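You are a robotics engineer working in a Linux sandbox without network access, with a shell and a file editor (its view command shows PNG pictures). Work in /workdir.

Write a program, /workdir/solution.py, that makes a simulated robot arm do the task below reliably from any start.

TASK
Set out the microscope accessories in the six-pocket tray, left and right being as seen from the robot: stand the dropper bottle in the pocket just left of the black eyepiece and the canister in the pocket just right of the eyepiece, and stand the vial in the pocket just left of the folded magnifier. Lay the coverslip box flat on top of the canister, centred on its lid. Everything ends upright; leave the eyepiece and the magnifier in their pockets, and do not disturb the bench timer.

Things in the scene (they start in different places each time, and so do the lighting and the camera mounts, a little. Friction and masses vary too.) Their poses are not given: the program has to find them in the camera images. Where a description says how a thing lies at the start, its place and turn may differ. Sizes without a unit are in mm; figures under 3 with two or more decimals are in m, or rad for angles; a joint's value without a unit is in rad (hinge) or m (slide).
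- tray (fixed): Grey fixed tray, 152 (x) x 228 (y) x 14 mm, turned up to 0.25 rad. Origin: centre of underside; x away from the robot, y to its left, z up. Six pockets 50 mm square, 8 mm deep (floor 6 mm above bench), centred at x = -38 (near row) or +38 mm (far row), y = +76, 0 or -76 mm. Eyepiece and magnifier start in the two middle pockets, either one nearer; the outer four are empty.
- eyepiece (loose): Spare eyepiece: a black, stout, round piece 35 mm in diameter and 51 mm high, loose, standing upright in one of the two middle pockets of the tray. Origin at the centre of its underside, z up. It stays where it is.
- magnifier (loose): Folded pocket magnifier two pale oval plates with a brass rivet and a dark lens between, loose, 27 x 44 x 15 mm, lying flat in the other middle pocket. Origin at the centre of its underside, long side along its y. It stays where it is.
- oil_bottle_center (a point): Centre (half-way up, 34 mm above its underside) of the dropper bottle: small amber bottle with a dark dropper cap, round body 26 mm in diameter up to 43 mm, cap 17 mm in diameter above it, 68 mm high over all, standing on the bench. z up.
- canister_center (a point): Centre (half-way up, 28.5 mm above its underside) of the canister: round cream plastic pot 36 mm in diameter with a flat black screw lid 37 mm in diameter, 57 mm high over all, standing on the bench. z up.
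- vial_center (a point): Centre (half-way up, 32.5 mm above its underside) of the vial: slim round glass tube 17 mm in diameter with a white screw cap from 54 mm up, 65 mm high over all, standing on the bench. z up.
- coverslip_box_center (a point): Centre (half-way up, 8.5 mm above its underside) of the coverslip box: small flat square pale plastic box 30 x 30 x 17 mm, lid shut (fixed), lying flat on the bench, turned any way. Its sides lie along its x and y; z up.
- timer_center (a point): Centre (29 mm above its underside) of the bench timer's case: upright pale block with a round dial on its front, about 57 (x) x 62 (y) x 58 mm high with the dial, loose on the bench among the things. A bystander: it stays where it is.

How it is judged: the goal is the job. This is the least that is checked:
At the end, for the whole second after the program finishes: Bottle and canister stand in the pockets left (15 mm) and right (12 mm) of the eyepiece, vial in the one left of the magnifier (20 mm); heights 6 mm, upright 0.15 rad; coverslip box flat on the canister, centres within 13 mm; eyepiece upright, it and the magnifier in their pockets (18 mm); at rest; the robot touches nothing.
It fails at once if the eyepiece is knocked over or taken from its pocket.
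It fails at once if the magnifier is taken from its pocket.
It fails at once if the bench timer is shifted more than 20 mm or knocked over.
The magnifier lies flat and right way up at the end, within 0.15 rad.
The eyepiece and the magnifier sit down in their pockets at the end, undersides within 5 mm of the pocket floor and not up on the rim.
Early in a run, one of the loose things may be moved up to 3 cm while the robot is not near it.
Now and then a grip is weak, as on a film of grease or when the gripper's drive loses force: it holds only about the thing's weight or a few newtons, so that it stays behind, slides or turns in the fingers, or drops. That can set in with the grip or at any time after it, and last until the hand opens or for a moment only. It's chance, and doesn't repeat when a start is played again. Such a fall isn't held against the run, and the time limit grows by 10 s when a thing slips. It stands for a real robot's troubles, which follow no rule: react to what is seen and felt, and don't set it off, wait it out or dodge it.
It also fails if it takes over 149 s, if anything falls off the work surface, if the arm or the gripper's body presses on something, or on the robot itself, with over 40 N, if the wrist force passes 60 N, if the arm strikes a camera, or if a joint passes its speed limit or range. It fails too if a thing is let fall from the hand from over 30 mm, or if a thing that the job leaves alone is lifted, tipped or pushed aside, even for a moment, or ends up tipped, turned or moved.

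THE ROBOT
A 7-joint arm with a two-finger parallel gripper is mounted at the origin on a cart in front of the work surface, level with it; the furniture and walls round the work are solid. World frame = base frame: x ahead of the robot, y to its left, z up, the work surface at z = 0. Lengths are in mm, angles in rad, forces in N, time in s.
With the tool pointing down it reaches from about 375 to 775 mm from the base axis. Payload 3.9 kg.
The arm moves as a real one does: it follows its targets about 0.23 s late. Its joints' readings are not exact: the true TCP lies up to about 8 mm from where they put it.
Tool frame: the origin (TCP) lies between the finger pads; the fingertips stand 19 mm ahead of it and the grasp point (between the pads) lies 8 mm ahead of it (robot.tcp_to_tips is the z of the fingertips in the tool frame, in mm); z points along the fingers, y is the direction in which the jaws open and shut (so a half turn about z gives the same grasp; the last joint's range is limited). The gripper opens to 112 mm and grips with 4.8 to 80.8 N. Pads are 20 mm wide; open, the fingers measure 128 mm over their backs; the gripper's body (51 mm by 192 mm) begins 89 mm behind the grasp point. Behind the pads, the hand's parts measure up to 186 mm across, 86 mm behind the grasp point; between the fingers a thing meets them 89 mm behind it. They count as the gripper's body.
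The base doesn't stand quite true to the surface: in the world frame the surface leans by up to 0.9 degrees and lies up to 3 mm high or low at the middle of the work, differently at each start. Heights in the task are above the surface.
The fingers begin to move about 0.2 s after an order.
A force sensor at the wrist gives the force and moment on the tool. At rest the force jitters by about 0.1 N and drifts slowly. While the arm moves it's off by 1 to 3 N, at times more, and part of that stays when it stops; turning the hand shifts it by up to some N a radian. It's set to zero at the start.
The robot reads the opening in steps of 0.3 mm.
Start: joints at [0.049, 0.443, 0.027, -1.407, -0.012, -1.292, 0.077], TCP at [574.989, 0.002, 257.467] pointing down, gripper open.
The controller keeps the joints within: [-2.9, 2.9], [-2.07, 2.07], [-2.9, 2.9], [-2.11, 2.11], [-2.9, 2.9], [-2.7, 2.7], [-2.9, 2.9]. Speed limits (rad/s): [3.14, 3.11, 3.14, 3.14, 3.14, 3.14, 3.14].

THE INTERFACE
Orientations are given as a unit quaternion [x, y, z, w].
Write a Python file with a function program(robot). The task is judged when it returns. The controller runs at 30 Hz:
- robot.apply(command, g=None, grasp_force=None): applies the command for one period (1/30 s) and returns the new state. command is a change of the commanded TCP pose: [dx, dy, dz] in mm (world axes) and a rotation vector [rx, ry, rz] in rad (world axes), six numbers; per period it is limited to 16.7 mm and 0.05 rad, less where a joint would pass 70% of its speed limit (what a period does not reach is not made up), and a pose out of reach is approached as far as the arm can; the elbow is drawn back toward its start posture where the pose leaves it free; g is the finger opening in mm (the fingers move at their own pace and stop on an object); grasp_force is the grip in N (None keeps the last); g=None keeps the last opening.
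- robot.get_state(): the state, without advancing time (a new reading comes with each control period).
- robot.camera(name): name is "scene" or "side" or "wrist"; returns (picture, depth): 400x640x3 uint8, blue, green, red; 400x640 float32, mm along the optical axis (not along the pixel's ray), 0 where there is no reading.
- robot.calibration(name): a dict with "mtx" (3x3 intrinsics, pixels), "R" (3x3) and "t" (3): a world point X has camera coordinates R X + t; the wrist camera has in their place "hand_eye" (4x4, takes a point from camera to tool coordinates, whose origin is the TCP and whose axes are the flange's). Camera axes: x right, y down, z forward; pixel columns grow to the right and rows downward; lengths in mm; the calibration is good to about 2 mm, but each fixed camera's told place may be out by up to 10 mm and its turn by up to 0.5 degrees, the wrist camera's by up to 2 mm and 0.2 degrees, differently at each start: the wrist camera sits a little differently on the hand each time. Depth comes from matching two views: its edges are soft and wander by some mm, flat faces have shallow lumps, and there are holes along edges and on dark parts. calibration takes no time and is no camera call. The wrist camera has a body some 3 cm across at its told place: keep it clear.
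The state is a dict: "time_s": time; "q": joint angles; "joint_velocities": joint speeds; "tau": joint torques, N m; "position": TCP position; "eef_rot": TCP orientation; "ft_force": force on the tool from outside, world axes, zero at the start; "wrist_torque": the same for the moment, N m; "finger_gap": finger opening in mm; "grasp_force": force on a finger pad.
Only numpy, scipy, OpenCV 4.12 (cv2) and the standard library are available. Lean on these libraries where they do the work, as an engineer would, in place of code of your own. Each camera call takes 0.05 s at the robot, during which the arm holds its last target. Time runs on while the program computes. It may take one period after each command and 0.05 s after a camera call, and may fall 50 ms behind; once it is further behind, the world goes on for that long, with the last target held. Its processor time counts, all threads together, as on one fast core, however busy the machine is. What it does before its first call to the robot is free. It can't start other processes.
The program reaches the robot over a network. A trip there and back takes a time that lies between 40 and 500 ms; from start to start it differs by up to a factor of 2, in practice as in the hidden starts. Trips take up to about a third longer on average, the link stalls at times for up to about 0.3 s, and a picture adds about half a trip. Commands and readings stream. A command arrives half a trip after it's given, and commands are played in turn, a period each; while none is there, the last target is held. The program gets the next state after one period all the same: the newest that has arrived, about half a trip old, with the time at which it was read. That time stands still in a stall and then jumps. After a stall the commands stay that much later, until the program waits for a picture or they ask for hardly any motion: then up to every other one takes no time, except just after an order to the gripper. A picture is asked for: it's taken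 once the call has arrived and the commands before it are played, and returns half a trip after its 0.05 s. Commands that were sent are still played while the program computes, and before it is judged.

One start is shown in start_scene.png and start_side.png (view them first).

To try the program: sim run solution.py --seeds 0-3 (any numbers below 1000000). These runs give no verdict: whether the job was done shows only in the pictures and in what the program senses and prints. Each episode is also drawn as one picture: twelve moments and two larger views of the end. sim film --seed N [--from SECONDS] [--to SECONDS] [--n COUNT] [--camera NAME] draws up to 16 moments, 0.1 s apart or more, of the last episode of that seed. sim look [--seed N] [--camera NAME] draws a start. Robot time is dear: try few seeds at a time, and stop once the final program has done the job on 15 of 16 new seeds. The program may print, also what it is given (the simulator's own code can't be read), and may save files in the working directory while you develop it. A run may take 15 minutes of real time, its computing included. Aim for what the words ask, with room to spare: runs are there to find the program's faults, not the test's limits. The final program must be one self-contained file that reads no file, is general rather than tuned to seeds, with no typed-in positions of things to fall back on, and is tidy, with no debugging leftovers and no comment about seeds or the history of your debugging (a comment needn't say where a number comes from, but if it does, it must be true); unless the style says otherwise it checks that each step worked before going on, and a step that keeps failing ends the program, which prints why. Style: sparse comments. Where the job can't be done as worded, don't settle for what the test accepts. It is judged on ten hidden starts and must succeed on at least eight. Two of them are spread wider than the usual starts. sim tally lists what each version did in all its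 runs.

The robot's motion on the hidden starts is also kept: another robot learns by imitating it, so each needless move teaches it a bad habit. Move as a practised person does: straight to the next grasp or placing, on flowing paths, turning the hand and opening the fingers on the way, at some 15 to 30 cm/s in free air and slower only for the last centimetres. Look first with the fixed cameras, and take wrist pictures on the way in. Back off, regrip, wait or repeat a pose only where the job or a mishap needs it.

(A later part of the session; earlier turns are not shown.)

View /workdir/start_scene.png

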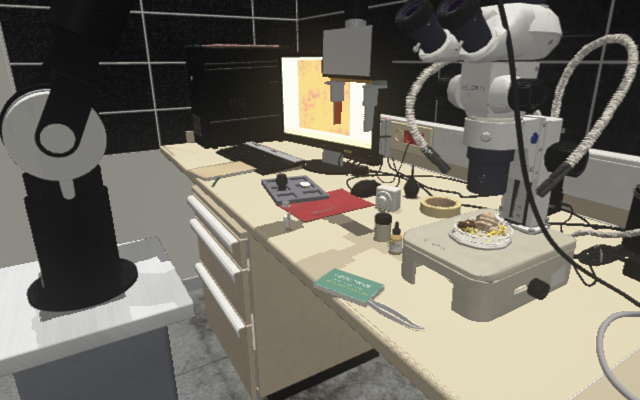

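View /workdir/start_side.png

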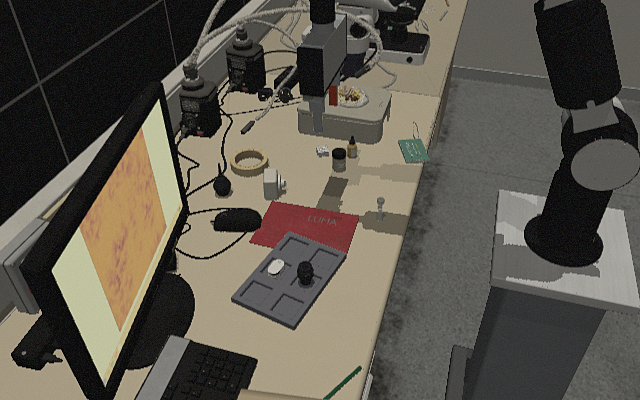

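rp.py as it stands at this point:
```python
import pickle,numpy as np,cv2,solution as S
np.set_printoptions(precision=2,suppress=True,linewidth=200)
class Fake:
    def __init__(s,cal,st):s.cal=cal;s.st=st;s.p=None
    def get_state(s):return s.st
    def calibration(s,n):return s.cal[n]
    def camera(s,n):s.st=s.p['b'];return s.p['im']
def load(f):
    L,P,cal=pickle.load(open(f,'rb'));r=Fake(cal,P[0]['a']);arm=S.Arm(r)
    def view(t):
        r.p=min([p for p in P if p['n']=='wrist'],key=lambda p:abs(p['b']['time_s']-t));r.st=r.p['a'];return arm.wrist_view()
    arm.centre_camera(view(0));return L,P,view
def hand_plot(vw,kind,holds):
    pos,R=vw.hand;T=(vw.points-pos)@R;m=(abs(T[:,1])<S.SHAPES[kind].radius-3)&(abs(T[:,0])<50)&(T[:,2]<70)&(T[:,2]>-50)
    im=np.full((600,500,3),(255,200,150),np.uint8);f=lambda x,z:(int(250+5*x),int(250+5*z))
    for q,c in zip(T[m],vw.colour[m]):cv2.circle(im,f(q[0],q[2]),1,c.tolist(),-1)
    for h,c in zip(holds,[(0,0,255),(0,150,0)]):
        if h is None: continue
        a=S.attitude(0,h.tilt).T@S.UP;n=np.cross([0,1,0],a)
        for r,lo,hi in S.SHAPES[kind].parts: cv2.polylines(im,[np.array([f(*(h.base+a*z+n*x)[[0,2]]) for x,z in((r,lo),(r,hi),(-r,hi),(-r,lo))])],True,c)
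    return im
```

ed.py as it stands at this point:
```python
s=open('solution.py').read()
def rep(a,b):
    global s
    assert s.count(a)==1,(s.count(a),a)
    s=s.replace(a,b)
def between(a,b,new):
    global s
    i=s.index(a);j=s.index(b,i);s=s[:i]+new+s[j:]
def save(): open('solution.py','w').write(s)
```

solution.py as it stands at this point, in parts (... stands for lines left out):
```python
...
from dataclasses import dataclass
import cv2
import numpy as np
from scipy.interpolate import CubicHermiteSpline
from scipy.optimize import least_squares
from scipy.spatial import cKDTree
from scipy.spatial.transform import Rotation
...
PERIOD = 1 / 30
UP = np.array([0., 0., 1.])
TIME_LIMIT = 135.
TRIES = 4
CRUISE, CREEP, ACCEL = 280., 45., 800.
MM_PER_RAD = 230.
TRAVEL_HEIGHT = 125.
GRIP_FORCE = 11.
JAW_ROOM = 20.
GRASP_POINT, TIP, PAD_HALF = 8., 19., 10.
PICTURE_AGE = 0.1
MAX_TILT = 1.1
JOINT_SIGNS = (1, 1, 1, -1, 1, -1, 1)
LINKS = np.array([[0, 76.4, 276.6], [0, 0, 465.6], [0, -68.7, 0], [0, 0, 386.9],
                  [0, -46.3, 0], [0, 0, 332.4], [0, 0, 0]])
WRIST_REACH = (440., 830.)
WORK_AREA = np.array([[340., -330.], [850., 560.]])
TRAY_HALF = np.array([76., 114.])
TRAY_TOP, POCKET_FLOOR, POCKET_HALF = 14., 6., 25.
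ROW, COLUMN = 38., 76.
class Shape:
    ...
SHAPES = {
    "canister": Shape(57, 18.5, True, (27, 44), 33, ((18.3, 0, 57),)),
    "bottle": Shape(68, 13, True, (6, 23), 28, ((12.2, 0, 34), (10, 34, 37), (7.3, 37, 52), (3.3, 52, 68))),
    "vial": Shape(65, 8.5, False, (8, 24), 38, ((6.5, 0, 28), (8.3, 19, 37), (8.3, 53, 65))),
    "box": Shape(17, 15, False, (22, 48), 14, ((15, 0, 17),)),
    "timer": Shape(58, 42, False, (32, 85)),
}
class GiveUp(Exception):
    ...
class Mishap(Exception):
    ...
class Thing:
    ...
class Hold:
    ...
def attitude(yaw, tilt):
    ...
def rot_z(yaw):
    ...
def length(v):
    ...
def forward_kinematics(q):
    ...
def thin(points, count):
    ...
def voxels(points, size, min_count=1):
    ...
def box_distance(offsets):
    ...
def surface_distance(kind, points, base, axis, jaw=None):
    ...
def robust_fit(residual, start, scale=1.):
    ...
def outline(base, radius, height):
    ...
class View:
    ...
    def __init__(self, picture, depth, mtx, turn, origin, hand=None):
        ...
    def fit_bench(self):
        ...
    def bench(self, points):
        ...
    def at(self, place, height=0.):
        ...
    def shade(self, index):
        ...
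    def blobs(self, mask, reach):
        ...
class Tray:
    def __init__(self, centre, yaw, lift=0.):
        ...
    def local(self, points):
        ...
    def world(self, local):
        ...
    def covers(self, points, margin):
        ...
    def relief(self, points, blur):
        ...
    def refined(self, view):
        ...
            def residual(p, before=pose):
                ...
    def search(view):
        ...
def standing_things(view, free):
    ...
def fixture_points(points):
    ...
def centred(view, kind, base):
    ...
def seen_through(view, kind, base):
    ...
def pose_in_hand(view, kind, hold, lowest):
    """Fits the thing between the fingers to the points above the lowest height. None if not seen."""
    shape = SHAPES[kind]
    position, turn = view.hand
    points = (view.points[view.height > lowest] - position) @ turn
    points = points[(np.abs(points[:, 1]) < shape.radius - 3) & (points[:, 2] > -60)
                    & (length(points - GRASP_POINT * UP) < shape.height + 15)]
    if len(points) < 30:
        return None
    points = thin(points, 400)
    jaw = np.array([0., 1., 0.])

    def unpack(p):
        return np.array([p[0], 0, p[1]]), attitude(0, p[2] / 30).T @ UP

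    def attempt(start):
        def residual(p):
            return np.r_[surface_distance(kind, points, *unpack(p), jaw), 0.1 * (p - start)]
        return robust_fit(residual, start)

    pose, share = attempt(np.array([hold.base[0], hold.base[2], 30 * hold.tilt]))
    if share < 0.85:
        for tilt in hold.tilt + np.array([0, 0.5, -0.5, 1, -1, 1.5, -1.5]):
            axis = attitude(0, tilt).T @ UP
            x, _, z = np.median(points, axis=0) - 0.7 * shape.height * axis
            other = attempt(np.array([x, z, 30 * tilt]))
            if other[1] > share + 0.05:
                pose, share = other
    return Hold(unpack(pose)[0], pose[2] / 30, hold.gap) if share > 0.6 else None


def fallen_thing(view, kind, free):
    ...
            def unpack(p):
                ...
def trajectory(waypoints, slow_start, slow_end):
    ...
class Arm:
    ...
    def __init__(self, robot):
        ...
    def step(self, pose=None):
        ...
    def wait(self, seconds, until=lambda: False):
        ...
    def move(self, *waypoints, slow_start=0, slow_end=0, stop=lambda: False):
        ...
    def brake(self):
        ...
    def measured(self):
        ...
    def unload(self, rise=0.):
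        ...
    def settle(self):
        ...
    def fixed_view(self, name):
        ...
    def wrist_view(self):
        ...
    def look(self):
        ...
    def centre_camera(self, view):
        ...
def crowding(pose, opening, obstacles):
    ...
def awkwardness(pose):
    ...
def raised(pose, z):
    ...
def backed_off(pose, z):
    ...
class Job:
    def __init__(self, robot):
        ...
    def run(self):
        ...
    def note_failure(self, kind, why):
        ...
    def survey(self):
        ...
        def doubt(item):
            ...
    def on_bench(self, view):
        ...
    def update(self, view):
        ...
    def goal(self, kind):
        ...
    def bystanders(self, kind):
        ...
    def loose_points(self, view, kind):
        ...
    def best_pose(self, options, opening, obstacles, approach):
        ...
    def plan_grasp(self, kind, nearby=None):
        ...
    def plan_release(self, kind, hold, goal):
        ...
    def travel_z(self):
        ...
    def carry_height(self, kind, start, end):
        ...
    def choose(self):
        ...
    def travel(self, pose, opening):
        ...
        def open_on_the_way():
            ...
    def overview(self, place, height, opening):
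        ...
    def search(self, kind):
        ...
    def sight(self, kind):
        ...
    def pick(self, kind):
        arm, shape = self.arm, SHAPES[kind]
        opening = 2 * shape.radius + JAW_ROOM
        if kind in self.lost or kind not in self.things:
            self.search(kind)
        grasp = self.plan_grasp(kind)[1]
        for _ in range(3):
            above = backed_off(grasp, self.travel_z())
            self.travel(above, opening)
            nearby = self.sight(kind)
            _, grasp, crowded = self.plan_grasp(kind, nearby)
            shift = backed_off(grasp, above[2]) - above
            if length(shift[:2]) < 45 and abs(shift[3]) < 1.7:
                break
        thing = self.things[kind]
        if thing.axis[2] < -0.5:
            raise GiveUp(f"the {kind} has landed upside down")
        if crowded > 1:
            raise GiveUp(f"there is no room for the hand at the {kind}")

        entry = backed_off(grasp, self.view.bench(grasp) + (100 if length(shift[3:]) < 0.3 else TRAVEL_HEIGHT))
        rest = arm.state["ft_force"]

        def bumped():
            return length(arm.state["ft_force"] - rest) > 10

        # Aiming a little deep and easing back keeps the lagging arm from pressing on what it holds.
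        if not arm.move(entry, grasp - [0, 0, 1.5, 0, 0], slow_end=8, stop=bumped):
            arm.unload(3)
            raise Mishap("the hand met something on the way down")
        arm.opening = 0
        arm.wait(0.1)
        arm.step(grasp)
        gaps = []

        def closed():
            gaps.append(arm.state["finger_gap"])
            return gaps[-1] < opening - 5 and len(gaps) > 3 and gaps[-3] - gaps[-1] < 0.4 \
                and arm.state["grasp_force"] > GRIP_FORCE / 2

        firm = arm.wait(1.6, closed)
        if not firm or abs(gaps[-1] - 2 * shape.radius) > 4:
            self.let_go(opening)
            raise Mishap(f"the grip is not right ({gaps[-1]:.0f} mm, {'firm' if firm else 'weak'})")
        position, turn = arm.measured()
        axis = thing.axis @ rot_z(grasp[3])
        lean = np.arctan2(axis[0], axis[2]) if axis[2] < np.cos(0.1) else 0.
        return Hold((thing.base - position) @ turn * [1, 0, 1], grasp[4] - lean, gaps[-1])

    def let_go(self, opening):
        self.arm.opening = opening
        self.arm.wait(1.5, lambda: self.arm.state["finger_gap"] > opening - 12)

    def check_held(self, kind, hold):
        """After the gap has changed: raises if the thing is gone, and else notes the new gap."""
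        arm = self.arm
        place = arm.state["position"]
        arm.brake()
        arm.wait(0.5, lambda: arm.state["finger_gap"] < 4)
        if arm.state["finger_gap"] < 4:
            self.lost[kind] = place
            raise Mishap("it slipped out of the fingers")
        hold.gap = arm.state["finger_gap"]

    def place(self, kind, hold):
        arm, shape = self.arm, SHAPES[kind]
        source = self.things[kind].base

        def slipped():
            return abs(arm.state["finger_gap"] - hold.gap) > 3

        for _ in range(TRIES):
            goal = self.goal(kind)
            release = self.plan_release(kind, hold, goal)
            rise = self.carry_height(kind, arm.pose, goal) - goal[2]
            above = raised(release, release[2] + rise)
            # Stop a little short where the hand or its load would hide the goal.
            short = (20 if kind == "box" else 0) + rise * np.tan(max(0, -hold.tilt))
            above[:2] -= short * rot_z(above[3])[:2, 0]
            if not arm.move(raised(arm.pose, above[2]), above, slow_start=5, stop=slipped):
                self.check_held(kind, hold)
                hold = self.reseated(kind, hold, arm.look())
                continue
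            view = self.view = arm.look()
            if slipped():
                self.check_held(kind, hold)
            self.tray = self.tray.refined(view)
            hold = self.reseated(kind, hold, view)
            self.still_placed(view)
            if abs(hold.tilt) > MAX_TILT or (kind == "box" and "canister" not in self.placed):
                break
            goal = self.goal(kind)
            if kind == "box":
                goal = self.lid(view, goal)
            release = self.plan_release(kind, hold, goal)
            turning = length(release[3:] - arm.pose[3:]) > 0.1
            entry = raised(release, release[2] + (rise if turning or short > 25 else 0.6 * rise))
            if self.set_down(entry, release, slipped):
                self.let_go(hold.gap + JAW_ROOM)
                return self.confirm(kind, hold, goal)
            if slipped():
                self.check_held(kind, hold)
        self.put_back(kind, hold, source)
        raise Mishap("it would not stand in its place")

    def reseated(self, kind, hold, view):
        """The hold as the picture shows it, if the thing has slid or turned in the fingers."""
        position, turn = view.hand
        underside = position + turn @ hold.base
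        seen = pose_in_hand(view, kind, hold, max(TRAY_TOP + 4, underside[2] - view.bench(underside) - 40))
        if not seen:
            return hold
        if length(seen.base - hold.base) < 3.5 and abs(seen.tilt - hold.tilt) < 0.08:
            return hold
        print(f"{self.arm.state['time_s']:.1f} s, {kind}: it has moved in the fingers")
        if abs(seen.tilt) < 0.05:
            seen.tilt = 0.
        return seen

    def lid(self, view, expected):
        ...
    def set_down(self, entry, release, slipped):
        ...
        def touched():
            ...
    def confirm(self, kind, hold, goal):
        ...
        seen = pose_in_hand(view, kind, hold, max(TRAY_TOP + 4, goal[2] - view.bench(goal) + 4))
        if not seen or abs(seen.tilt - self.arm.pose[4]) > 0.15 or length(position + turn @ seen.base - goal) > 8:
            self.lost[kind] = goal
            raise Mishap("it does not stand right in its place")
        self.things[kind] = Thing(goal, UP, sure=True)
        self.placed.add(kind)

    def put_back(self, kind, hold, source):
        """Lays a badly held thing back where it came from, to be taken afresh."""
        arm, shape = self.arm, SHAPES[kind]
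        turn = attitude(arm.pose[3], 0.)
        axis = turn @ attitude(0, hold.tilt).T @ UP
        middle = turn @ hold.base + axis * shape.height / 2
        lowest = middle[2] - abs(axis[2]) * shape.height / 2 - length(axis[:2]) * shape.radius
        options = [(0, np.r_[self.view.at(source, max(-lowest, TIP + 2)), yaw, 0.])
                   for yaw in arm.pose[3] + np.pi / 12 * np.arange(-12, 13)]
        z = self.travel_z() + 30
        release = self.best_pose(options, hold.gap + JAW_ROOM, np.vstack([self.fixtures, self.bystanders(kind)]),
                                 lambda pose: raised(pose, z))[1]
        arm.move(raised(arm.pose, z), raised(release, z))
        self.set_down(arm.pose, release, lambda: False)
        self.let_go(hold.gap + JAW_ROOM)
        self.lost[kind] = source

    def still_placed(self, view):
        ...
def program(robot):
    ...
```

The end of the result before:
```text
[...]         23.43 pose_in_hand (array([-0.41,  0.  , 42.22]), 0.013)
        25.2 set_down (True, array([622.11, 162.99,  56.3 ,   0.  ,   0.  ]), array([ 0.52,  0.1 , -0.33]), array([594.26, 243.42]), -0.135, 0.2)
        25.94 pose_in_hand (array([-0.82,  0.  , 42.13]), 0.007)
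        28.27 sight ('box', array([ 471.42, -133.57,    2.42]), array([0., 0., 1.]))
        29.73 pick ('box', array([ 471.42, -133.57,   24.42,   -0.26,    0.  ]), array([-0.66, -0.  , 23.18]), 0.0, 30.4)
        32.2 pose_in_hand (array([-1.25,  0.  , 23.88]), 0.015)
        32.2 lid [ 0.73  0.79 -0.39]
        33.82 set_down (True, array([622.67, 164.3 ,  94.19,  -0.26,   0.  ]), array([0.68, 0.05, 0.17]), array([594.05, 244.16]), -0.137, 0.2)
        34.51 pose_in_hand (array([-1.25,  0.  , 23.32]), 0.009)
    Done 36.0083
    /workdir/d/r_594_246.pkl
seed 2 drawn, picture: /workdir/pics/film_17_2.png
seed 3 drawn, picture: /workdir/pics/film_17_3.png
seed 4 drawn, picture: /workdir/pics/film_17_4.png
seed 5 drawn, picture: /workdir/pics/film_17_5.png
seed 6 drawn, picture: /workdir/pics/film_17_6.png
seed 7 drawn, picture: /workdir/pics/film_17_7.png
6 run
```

```bash
cd /workdir; python3 - <<'E'
from rp import *
L,P,view=load('d/r_541_287.pkl')
for l in L[::2]:
    if 21.8<l['time_s']<23.2: print(round(l['time_s'],2),l['cmd'][:3],l['position'],l['ft_force'],round(l['finger_gap'],1),round(l['grasp_force'],1))
L,P,view=load('d/r_569_269.pkl')
print([(round(l['time_s'],1),round(l['finger_gap'],1),round(l['grasp_force'],1)) for l in L[::5] if 12.4<l['time_s']<17.3])
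ims=[]
for t,k,b in((14.95,'vial',[-.6,0,46.9]),(17.5,'vial',[-.6,0,46.9])):
    vw=view(t);h=S.Hold(np.array(b),0,0);ims.append(hand_plot(vw,k,[h,S.pose_in_hand(vw,k,h,66 if t<16 else 18)]))
    p=min(P,key=lambda p:abs(p['b']['time_s']-t));ims.append(cv2.resize(p['im'][0][180:300,240:340],(500,600)))
E=[cv2.imread('pics/film_17_%d.png'%i)[675:,:] for i in range(2,8)]
E=[cv2.resize(e,(1000,375),interpolation=cv2.INTER_AREA) for e in E]
cv2.imwrite('pics/h.png',np.vstack([np.hstack(ims)]+[np.hstack(E[i:i+2]) for i in(0,2,4)]))
E
```

View /workdir/pics/h.png

```text
21.82 [ 596.92 -121.98   44.75] [ 597.33 -122.04   45.81] [0.01 0.09 0.03] 52.8 0.0
21.88 [ 596.92 -121.98   44.75] [ 597.4  -122.06   45.71] [0.16 0.05 0.01] 46.3 0.0
21.95 [ 596.92 -121.98   44.75] [ 597.41 -122.11   45.61] [ 0.06 -0.27  0.26] 37.4 0.0
22.02 [ 596.92 -121.98   44.75] [ 597.42 -122.09   45.58] [-0.45  0.36  2.59] 36.6 11.0
22.08 [ 596.92 -121.98   45.5 ] [ 597.42 -122.1    45.56] [-0.78  0.38  4.54] 36.6 11.0
22.15 [ 596.92 -121.98   48.2 ] [ 597.42 -122.1    45.54] [-1.01  0.65  6.41] 36.6 11.0
22.22 [ 596.92 -121.98   51.58] [ 597.32 -122.06   45.29] [-0.03 -0.24 -0.03] 36.9 2.6
22.28 [ 596.92 -121.98   57.92] [ 597.22 -122.06   45.19] [-0.09  0.03  0.15] 36.9 2.2
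22.34 [ 596.92 -121.98   67.72] [ 597.24 -122.07   45.18] [-0.17  0.12  0.21] 36.9 2.2
22.42 [ 596.92 -121.98   80.97] [ 597.11 -122.03   45.17] [ 0.78 -0.21  0.26] 36.9 2.2
22.48 [ 596.79 -119.39   97.3 ] [ 595.42 -121.73   45.88] [-0.06 -0.05 -0.68] 36.9 2.2
22.55 [ 596.14 -106.68  110.08] [ 593.16 -121.39   50.5 ] [-0.24 -0.31 -1.33] 37.1 2.2
22.62 [595.26 -89.37 116.  ] [ 593.47 -121.43   59.3 ] [-0.03  0.02 -0.92] 37.1 2.1
22.68 [594.34 -71.13 118.07] [ 594.7  -121.44   71.56] [ 0.34 -0.9   0.18] 36.9 2.1
22.75 [593.41 -52.76 118.31] [ 595.01 -120.6    84.76] [ 1.05 -1.23  0.31] 25.5 0.0
22.82 [592.77 -40.27 118.31] [ 594.94 -114.4    96.53] [-0.09 -2.53  0.89] 9.2 0.0
22.88 [592.55 -35.95 118.31] [ 595.59 -102.29  106.02] [-0.83 -0.84  0.37] 2.2 0.0
22.95 [592.55 -35.95 120.4 ] [597.67 -87.13 113.25] [ 0.37 -1.13  2.11] 0.5 0.0
23.02 [592.55 -35.95 123.39] [598.15 -71.07 117.16] [0.99 0.66 0.03] 0.5 0.0
23.08 [592.55 -35.95 128.24] [597.37 -57.62 118.89] [-0.37  1.49 -0.05] 0.5 0.0
23.15 [592.55 -35.95 136.61] [596.05 -48.45 119.75] [ 0.5   0.72 -0.3 ] 0.5 0.0
[(12.4, 31.2, 0.0), (12.6, 16.8, 10.9), (12.7, 16.8, 8.2), (12.9, 16.8, 1.4), (13.1, 16.5, 11.0), (13.2, 16.5, 11.0), (13.4, 16.5, 11.0), (13.6, 16.5, 11.0), (13.7, 16.5, 11.0), (13.9, 16.5, 11.0), (14.1, 16.5, 11.0), (14.2, 16.5, 11.0), (14.4, 16.5, 11.0), (14.6, 16.5, 11.0), (14.7, 16.5, 11.0), (15.1, 16.5, 11.0), (15.3, 16.5, 11.0), (15.4, 16.5, 11.0), (15.6, 16.5, 11.0), (15.8, 16.5, 11.0), (15.9, 16.5, 11.0), (16.1, 16.5, 11.0), (16.2, 16.5, 11.0), (16.4, 16.5, 11.0), (16.6, 16.5, 11.0), (16.8, 16.5, 11.0), (16.9, 16.5, 11.0), (17.1, 16.5, 11.0), (17.2, 16.5, 11.0)]
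```

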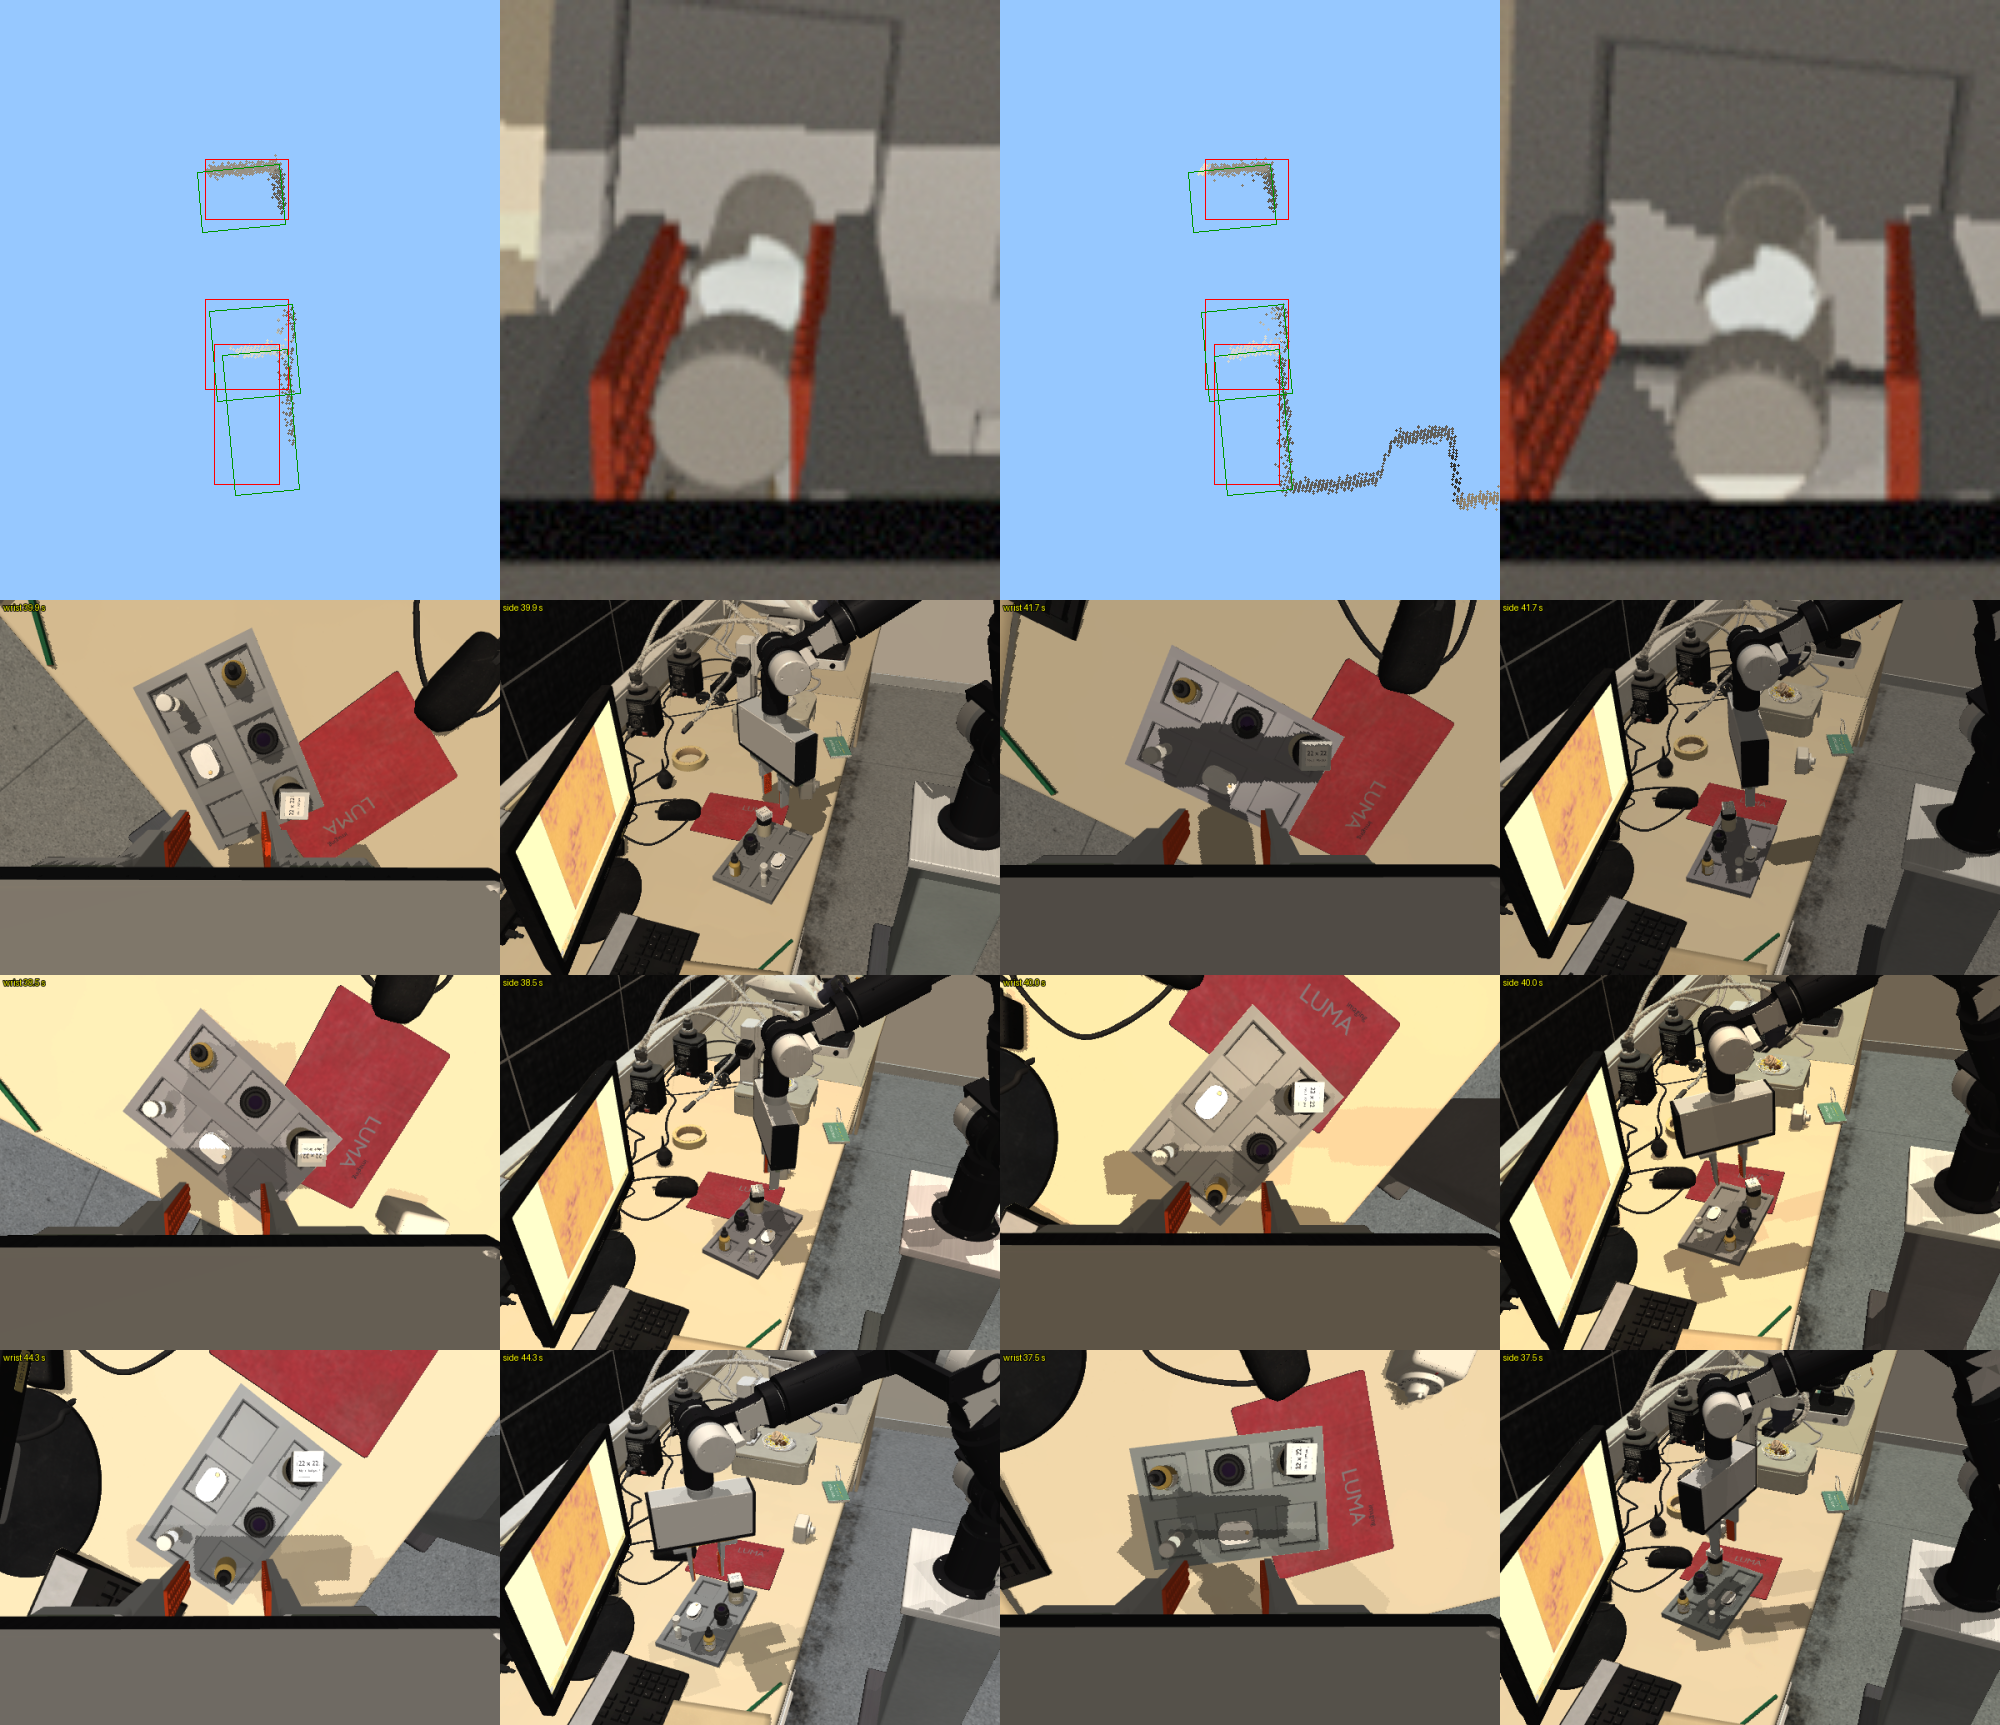

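```bash
cd /workdir; python3 - <<'E'
from ed import *
rep("(np.abs(points[:, 1]) < shape.radius - 3)","(np.abs(points[:, 1]) < hold.gap / 2 - 3)")
between("    def check_held(","    def reseated(",'''    def slipped(self, hold):
        return abs(self.arm.state["finger_gap"] - hold.gap) > 3

    def check_held(self, kind, hold):
        """After the gap has changed: raises if the thing is gone, and else notes the new gap."""
        arm = self.arm
        place = arm.state["position"]
        arm.wait(0.5, lambda: arm.state["finger_gap"] < 4)
        if arm.state["finger_gap"] < 4:
            if length(place[:2] - self.things[kind].base[:2]) > 40:
                self.lost[kind] = place
            raise Mishap("it slipped out of the fingers")
        hold.gap = arm.state["finger_gap"]

    def carry(self, kind, hold, above, lifting):
        """Takes the load to a pose. Returns False if it shifted on the way and is still held."""
        arm = self.arm
        start = arm.pose

        def weak():
            return lifting and arm.state["grasp_force"] < GRIP_FORCE / 2 and length(arm.pose[:2] - start[:2]) < 25

        if arm.move(raised(start, above[2]), above, slow_start=5, stop=lambda: weak() or self.slipped(hold)):
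            return True
        regrip = not self.slipped(hold)
        arm.brake()
        if regrip:
            self.set_down(raised(start, arm.pose[2] - 10), start, lambda: self.slipped(hold))
            self.let_go(2 * SHAPES[kind].radius + JAW_ROOM)
            raise Mishap("the grip went weak")
        self.check_held(kind, hold)
        return False

    def place(self, kind, hold):
        arm = self.arm
        for attempt in range(TRIES):
            goal = self.goal(kind)
            release = self.plan_release(kind, hold, goal)
            rise = self.carry_height(kind, arm.pose, goal) - goal[2]
            above = raised(release, release[2] + rise)
            # Stop a little short where the hand or its load would hide the goal.
            short = (20 if kind == "box" else 0) + rise * np.tan(max(0, -hold.tilt))
            above[:2] -= short * rot_z(above[3])[:2, 0]
            if not self.carry(kind, hold, above, attempt == 0):
                hold = self.reseated(kind, hold, arm.look())
                continue
            view = self.view = arm.look()
            if self.slipped(hold):
                self.check_held(kind, hold)
            self.tray = self.tray.refined(view)
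            hold = self.reseated(kind, hold, view)
            self.still_placed(view)
            if abs(hold.tilt) > MAX_TILT or (kind == "box" and "canister" not in self.placed):
                break
            goal = self.goal(kind)
            if kind == "box":
                goal = self.lid(view, goal)
            release = self.plan_release(kind, hold, goal)
            turning = length(release[3:] - arm.pose[3:]) > 0.1
            entry = raised(release, release[2] + (rise if turning or short > 25 else 0.6 * rise))
            if self.set_down(entry, release, lambda: self.slipped(hold)):
                self.let_go(2 * SHAPES[kind].radius + JAW_ROOM)
                return self.confirm(kind, hold, goal)
            if self.slipped(hold):
                self.check_held(kind, hold)
        self.put_back(kind, hold)
        raise Mishap("it could not be set down in its place")

''')
rep("def put_back(self, kind, hold, source):","def put_back(self, kind, hold):")
rep("""        arm, shape = self.arm, SHAPES[kind]
        turn = attitude(arm.pose[3], 0.)""","""        arm, shape, source = self.arm, SHAPES[kind], self.things[kind].base
        turn = attitude(arm.pose[3], 0.)""")
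rep("""        for _ in range(3):
            above = backed_off(grasp, self.travel_z())
            self.travel(above, opening)
            nearby = self.sight(kind)
""","""        for _ in range(6):
            above = backed_off(grasp, self.travel_z())
            self.travel(above, opening)
            before = self.things[kind]
            nearby = self.sight(kind)
            thing = self.things[kind]
            rolling = thing.axis[2] < 0.9 and length(thing.base - before.base) > 8
""")
rep("""            if length(shift[:2]) < 45 and abs(shift[3]) < 1.7:
                break
        thing = self.things[kind]
""","""            if length(shift[:2]) < 45 and abs(shift[3]) < 1.7 and not rolling:
                break
        else:
            raise Mishap("it does not come to rest")
""")
save()
E
cat > hook.py <<'E'
def hook(job):
    arm=job.arm;step=arm.step;S=dict(kind=None,n=-1,done=set());place=job.place
    def pl(kind,hold):
        S.update(kind=kind,p0=arm.pose.copy(),gap=hold.gap)
        try: return place(kind,hold)
        finally: S['kind']=None
    job.place=pl
    rng=np.random.default_rng(int(abs(arm.calibration['side']['t'][0])*100))
    at={k:rng.uniform(60,220) for k in DROP}
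    def st(pose=None):
        k=S['kind']
        if k in at and k not in S['done'] and length(arm.pose[:2]-S['p0'][:2])>at[k]:
            S['done'].add(k);S['n']=4;print('DROP',k,arm.state['time_s'])
        if S['n']>0: arm.opening=S['gap']+3
        elif S['n']==0: arm.opening=0
        S['n']-=1
        step(pose)
    arm.step=st
E
(cat solution.py rec_tail.py hook.py; echo 'DROP=("vial","bottle","canister","box")') > dev.py; sim run dev.py --seeds 8-9
```

```text
seed 8: ran (77.82 s, 1.59 s of it while the program computed)
  peaks (forces smoothed over 0.04 s; joint_speed as a share of its limit): {'wrist_N': 24.89, 'joint_speed': 0.68}
  printed:
        2.06 sight ('bottle', array([652.07,   9.28,   5.94]), array([0., 0., 1.]))
        3.66 pick ('bottle', array([652.07,   9.28,  41.94,   0.  ,   0.  ]), array([-0.78,  0.  , 36.9 ]), 0.0, 25.7)
    DROP bottle 4.6583
    5.4 s, bottle: it slipped out of the fingers
        6.85 fallen_thing (array([499.04,  89.29,  20.5 ]), array([-0.68,  0.73,  0.01]))
        8.97 fallen_thing (array([495.07,  90.57,  17.49]), array([-0.69,  0.72,  0.01]))
        8.97 sight ('bottle', array([495.07,  90.57,  17.49]), array([-0.69,  0.72,  0.01]))
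        10.47 pick ('bottle', array([468.74, 117.9 ,  25.38,  -0.8 ,  -0.52]), array([28.58, -0.  , 26.  ]), 1.05, 25.7)
        11.51 set_down (True, array([468.74, 117.9 ,  25.38,  -0.8 ,  -0.52]), array([0.47, 0.02, 2.19]), array([483.66, 297.95]), 0.138, 0.1)
    12.1 s, bottle: the grip went weak
        14.28 sight ('vial', array([ 464.39, -120.72,    5.75]), array([0., 0., 1.]))
        15.69 pick ('vial', array([ 464.39, -120.72,   51.75,   -0.8 ,    0.  ]), array([-0.03,  0.  , 46.43]), 0.0, 16.8)
    DROP vial 16.9917
    17.8 s, vial: it slipped out of the fingers
        19.17 fallen_thing (array([560.98, 108.39,  17.13]), array([0.63, 0.78, 0.01]))
        22.99 fallen_thing (array([560.92, 105.86,  13.47]), array([0.62, 0.79, 0.01]))
        22.99 sight ('vial', array([560.92, 105.86,  13.47]), array([0.62, 0.79, 0.01]))
        24.54 pick ('vial', array([586.76, 138.89,  26.24,   0.91,   0.51]), array([-29.92,  -0.  ,  31.84]), -1.05, 16.5)
        29.36 pose_in_hand (array([-31.77,   0.  ,  31.64]), -1.053)
        30.79 set_down (True, array([490.44, 383.86,  44.34,  -0.4 ,  -1.05]), array([ 0.17, -1.56,  2.82]), array([475.42, 298.25]), 0.146, 0.2)
        31.36 pose_in_hand (array([-29.28,   0.  ,  30.86]), -1.079)
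        34.54 sight ('canister', array([ 511.3 , -153.63,    5.7 ]), array([0., 0., 1.]))
        35.92 pick ('canister', array([ 511.3 , -153.63,   46.7 ,   -0.66,    0.  ]), array([-0.49,  0.  , 41.87]), 0.0, 36.6)
    DROP canister 36.8917
    37.6 s, canister: it slipped out of the fingers
        40.12 sight ('canister', array([483.8 ,  13.12,   5.82]), array([0., 0., 1.]))
        41.49 pick ('canister', array([483.8 ,  13.12,  46.82,  -0.66,   0.  ]), array([-0.72,  0.  , 41.98]), 0.0, 36.6)
        43.24 pose_in_hand (array([-0.59,  0.  , 43.28]), -0.001)
        44.71 set_down (True, array([457.32, 214.27,  53.57,  -0.66,   0.  ]), array([ 0.6 , -0.05,  0.25]), array([484.05, 295.18]), 0.137, 0.1)
        45.26 pose_in_hand (array([-0.88,  0.  , 43.17]), -0.004)
        47.35 fallen_thing (array([495.28,  90.1 ,  17.4 ]), array([-0.7 ,  0.71,  0.01]))
        47.35 sight ('bottle', array([495.28,  90.1 ,  17.4 ]), array([-0.7 ,  0.71,  0.01]))
        48.85 pick ('bottle', array([468.55, 117.03,  25.32,  -0.79,  -0.52]), array([28.57, -0.  , 25.84]), 1.05, 25.7)
        54.09 pose_in_hand (array([31.36,  0.  , 27.07]), 1.038)
        55.36 set_down (True, array([431.72, 374.68,  44.84,   1.57,   1.05]), array([ 0.4 , -0.64,  3.2 ]), array([480.42, 297.02]), 0.147, 0.1)
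        55.92 pose_in_hand (array([31.06,  0.  , 26.43]), 1.058)
        59.04 sight ('box', array([519.94, -56.92,   5.34]), array([0., 0., 1.]))
        60.48 pick ('box', array([519.94, -56.92,  27.34,   0.82,   0.  ]), array([-0.82,  0.  , 22.74]), 0.0, 30.4)
    DROP box 61.6083
    62.4 s, box: it slipped out of the fingers
        63.76 fallen_thing (array([440.91, 146.94,  20.37]), array([ 0.08, -1.  ,  0.03]))
        67.1 fallen_thing (array([443.76, 140.81,  17.02]), array([-0.02, -1.  ,  0.03]))
        67.1 sight ('box', array([443.76, 140.81,  17.02]), array([-0.02, -1.  ,  0.03]))
        68.71 pick ('box', array([443.41, 121.26,  25.58,   1.55,  -0.77]), array([ 9.02,  0.  , 19.68]), 0.77, 30.4)
        71.66 pose_in_hand (array([ 9.81,  0.  , 20.26]), 0.793)
        71.71 lid [ 1.54 -0.44 -0.48]
        73.84 set_down (True, array([456.15, 223.01,  84.88,   1.55,   0.77]), array([ 0.16, -0.18, -3.04]), array([480.96, 297.  ]), 0.147, 0.1)
        74.46 pose_in_hand (array([ 4.38,  0.  , 16.47]), 0.758)
    Done 76.275
    /workdir/d/r_484_296.pkl
seed 9: ran (81.08 s, 1.52 s of it while the program computed)
  peaks (forces smoothed over 0.04 s; joint_speed as a share of its limit): {'wrist_N': 20.22, 'joint_speed': 0.7}
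  printed:
        2.18 sight ('bottle', array([ 537.39, -116.54,    6.35]), array([0., 0., 1.]))
        3.58 pick ('bottle', array([ 537.39, -116.54,   42.35,    0.  ,    0.  ]), array([-0.28, -0.  , 37.03]), 0.0, 25.7)
    DROP bottle 4.7083
    5.4 s, bottle: it slipped out of the fingers
        6.68 fallen_thing (array([523.69,  83.62,  23.95]), array([-0.05,  0.97,  0.23]))
        10.32 fallen_thing (array([521.02,  84.33,  20.33]), array([-0.06,  0.97,  0.24]))
        10.32 sight ('bottle', array([521.02,  84.33,  20.33]), array([-0.06,  0.97,  0.24]))
        11.76 pick ('bottle', array([518.91, 120.71,  39.12,  -1.51,  -0.44]), array([24.67,  0.  , 32.92]), 0.89, 25.7)
        16.78 pose_in_hand (array([26.15,  0.  , 33.34]), 0.887)
        18.04 set_down (True, array([508.61, 252.31,  45.88,   0.84,   0.89]), array([-0.82, -0.98,  2.29]), array([549.85, 174.61]), 0.136, 0.2)
        18.73 pose_in_hand (array([25.92,  0.  , 32.71]), 0.903)
        21.13 sight ('canister', array([544.01, -32.1 ,   4.75]), array([0., 0., 1.]))
        22.49 pick ('canister', array([544.01, -32.1 ,  45.75,   0.84,   0.  ]), array([ 0.67, -0.  , 41.95]), 0.0, 36.6)
    DROP canister 23.25
    24.0 s, canister: it slipped out of the fingers
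        25.36 fallen_thing (array([531.2 ,  77.21,  27.79]), array([-0.13,  0.97,  0.22]))
        28.55 fallen_thing (array([526.87,  79.71,  24.03]), array([-0.13,  0.96,  0.24]))
        28.55 sight ('canister', array([526.87,  79.71,  24.03]), array([-0.13,  0.96,  0.24]))
        30.06 pick ('canister', array([521.96, 115.48,  39.75,   1.71,   0.53]), array([-21.35,  -0.  ,  32.4 ]), -0.8, 36.6)
        32.92 pose_in_hand (array([-23.49,   0.  ,  33.57]), -0.808)
        36.38 set_down (True, array([526.58,  93.85,  46.43,  -1.43,  -0.8 ]), array([ 15.42, -34.94,   3.78]), array([555.34, 165.98]), 0.132, 0.2)
        37.16 pose_in_hand None
    37.1 s, canister: it does not stand right in its place
        39.08 fallen_thing (array([580.35, -33.71,  24.27]), array([-0.27,  0.96, -0.04]))
        43.73 fallen_thing (array([564.23,  27.47,  15.62]), array([ 0.26, -0.97,  0.02]))
        43.73 sight ('canister', array([564.23,  27.47,  15.62]), array([ 0.26, -0.97,  0.02]))
        47.21 fallen_thing None
    47.2 s, canister: it is not where it was last seen
        48.93 fallen_thing (array([582.22, -29.17,  23.22]), array([-0.27,  0.96, -0.03]))
        50.98 fallen_thing (array([562.3 ,  27.54,  15.8 ]), array([ 0.26, -0.96,  0.02]))
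        50.98 sight ('canister', array([562.3 ,  27.54,  15.8 ]), array([ 0.26, -0.96,  0.02]))
        53.49 fallen_thing (array([582.8 , -34.79,  23.38]), array([-0.26,  0.97, -0.03]))
        53.49 sight ('canister', array([582.8 , -34.79,  23.38]), array([-0.26,  0.97, -0.03]))
        56.08 fallen_thing (array([562.55,  27.57,  15.89]), array([ 0.26, -0.97,  0.01]))
        56.08 sight ('canister', array([562.55,  27.57,  15.89]), array([ 0.26, -0.97,  0.01]))
        58.75 fallen_thing (array([582.65, -34.8 ,  23.22]), array([-0.25,  0.97, -0.03]))
        58.75 sight ('canister', array([582.65, -34.8 ,  23.22]), array([-0.25,  0.97, -0.03]))
        61.34 fallen_thing (array([562.72,  27.63,  15.62]), array([ 0.25, -0.97,  0.02]))
        61.34 sight ('canister', array([562.72,  27.63,  15.62]), array([ 0.25, -0.97,  0.02]))
        63.91 fallen_thing (array([582.62, -34.79,  23.26]), array([-0.25,  0.97, -0.03]))
        63.96 sight ('canister', array([582.62, -34.79,  23.26]), array([-0.25,  0.97, -0.03]))
    63.9 s, canister: it does not come to rest
        66.56 fallen_thing (array([562.57,  27.28,  15.89]), array([ 0.26, -0.97,  0.01]))
        66.56 sight ('canister', array([562.57,  27.28,  15.89]), array([ 0.26, -0.97,  0.01]))
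        69.12 fallen_thing (array([582.6 , -34.85,  23.14]), array([-0.25,  0.97, -0.03]))
        69.12 sight ('canister', array([582.6 , -34.85,  23.14]), array([-0.25,  0.97, -0.03]))
        71.8 fallen_thing (array([562.39,  27.51,  15.79]), array([ 0.27, -0.96,  0.01]))
        71.8 sight ('canister', array([562.39,  27.51,  15.79]), array([ 0.27, -0.96,  0.01]))
        74.46 fallen_thing (array([582.35, -34.96,  23.38]), array([-0.25,  0.97, -0.04]))
        74.46 sight ('canister', array([582.35, -34.96,  23.38]), array([-0.25,  0.97, -0.04]))
        77.05 fallen_thing (array([562.46,  27.48,  15.69]), array([ 0.26, -0.96,  0.01]))
        77.05 sight ('canister', array([562.46,  27.48,  15.69]), array([ 0.26, -0.96,  0.01]))
        79.57 fallen_thing (array([582.58, -34.85,  23.35]), array([-0.25,  0.97, -0.04]))
        79.57 sight ('canister', array([582.58, -34.85,  23.35]), array([-0.25,  0.97, -0.04]))
    79.6 s, canister: it does not come to rest
    Stopped the canister failed 5 times, last because it does not come to rest
    /workdir/d/r_554_173.pkl
seed 8 drawn, picture: /workdir/pics/film_19_8.png
seed 9 drawn, picture: /workdir/pics/film_19_9.png
2 run
```

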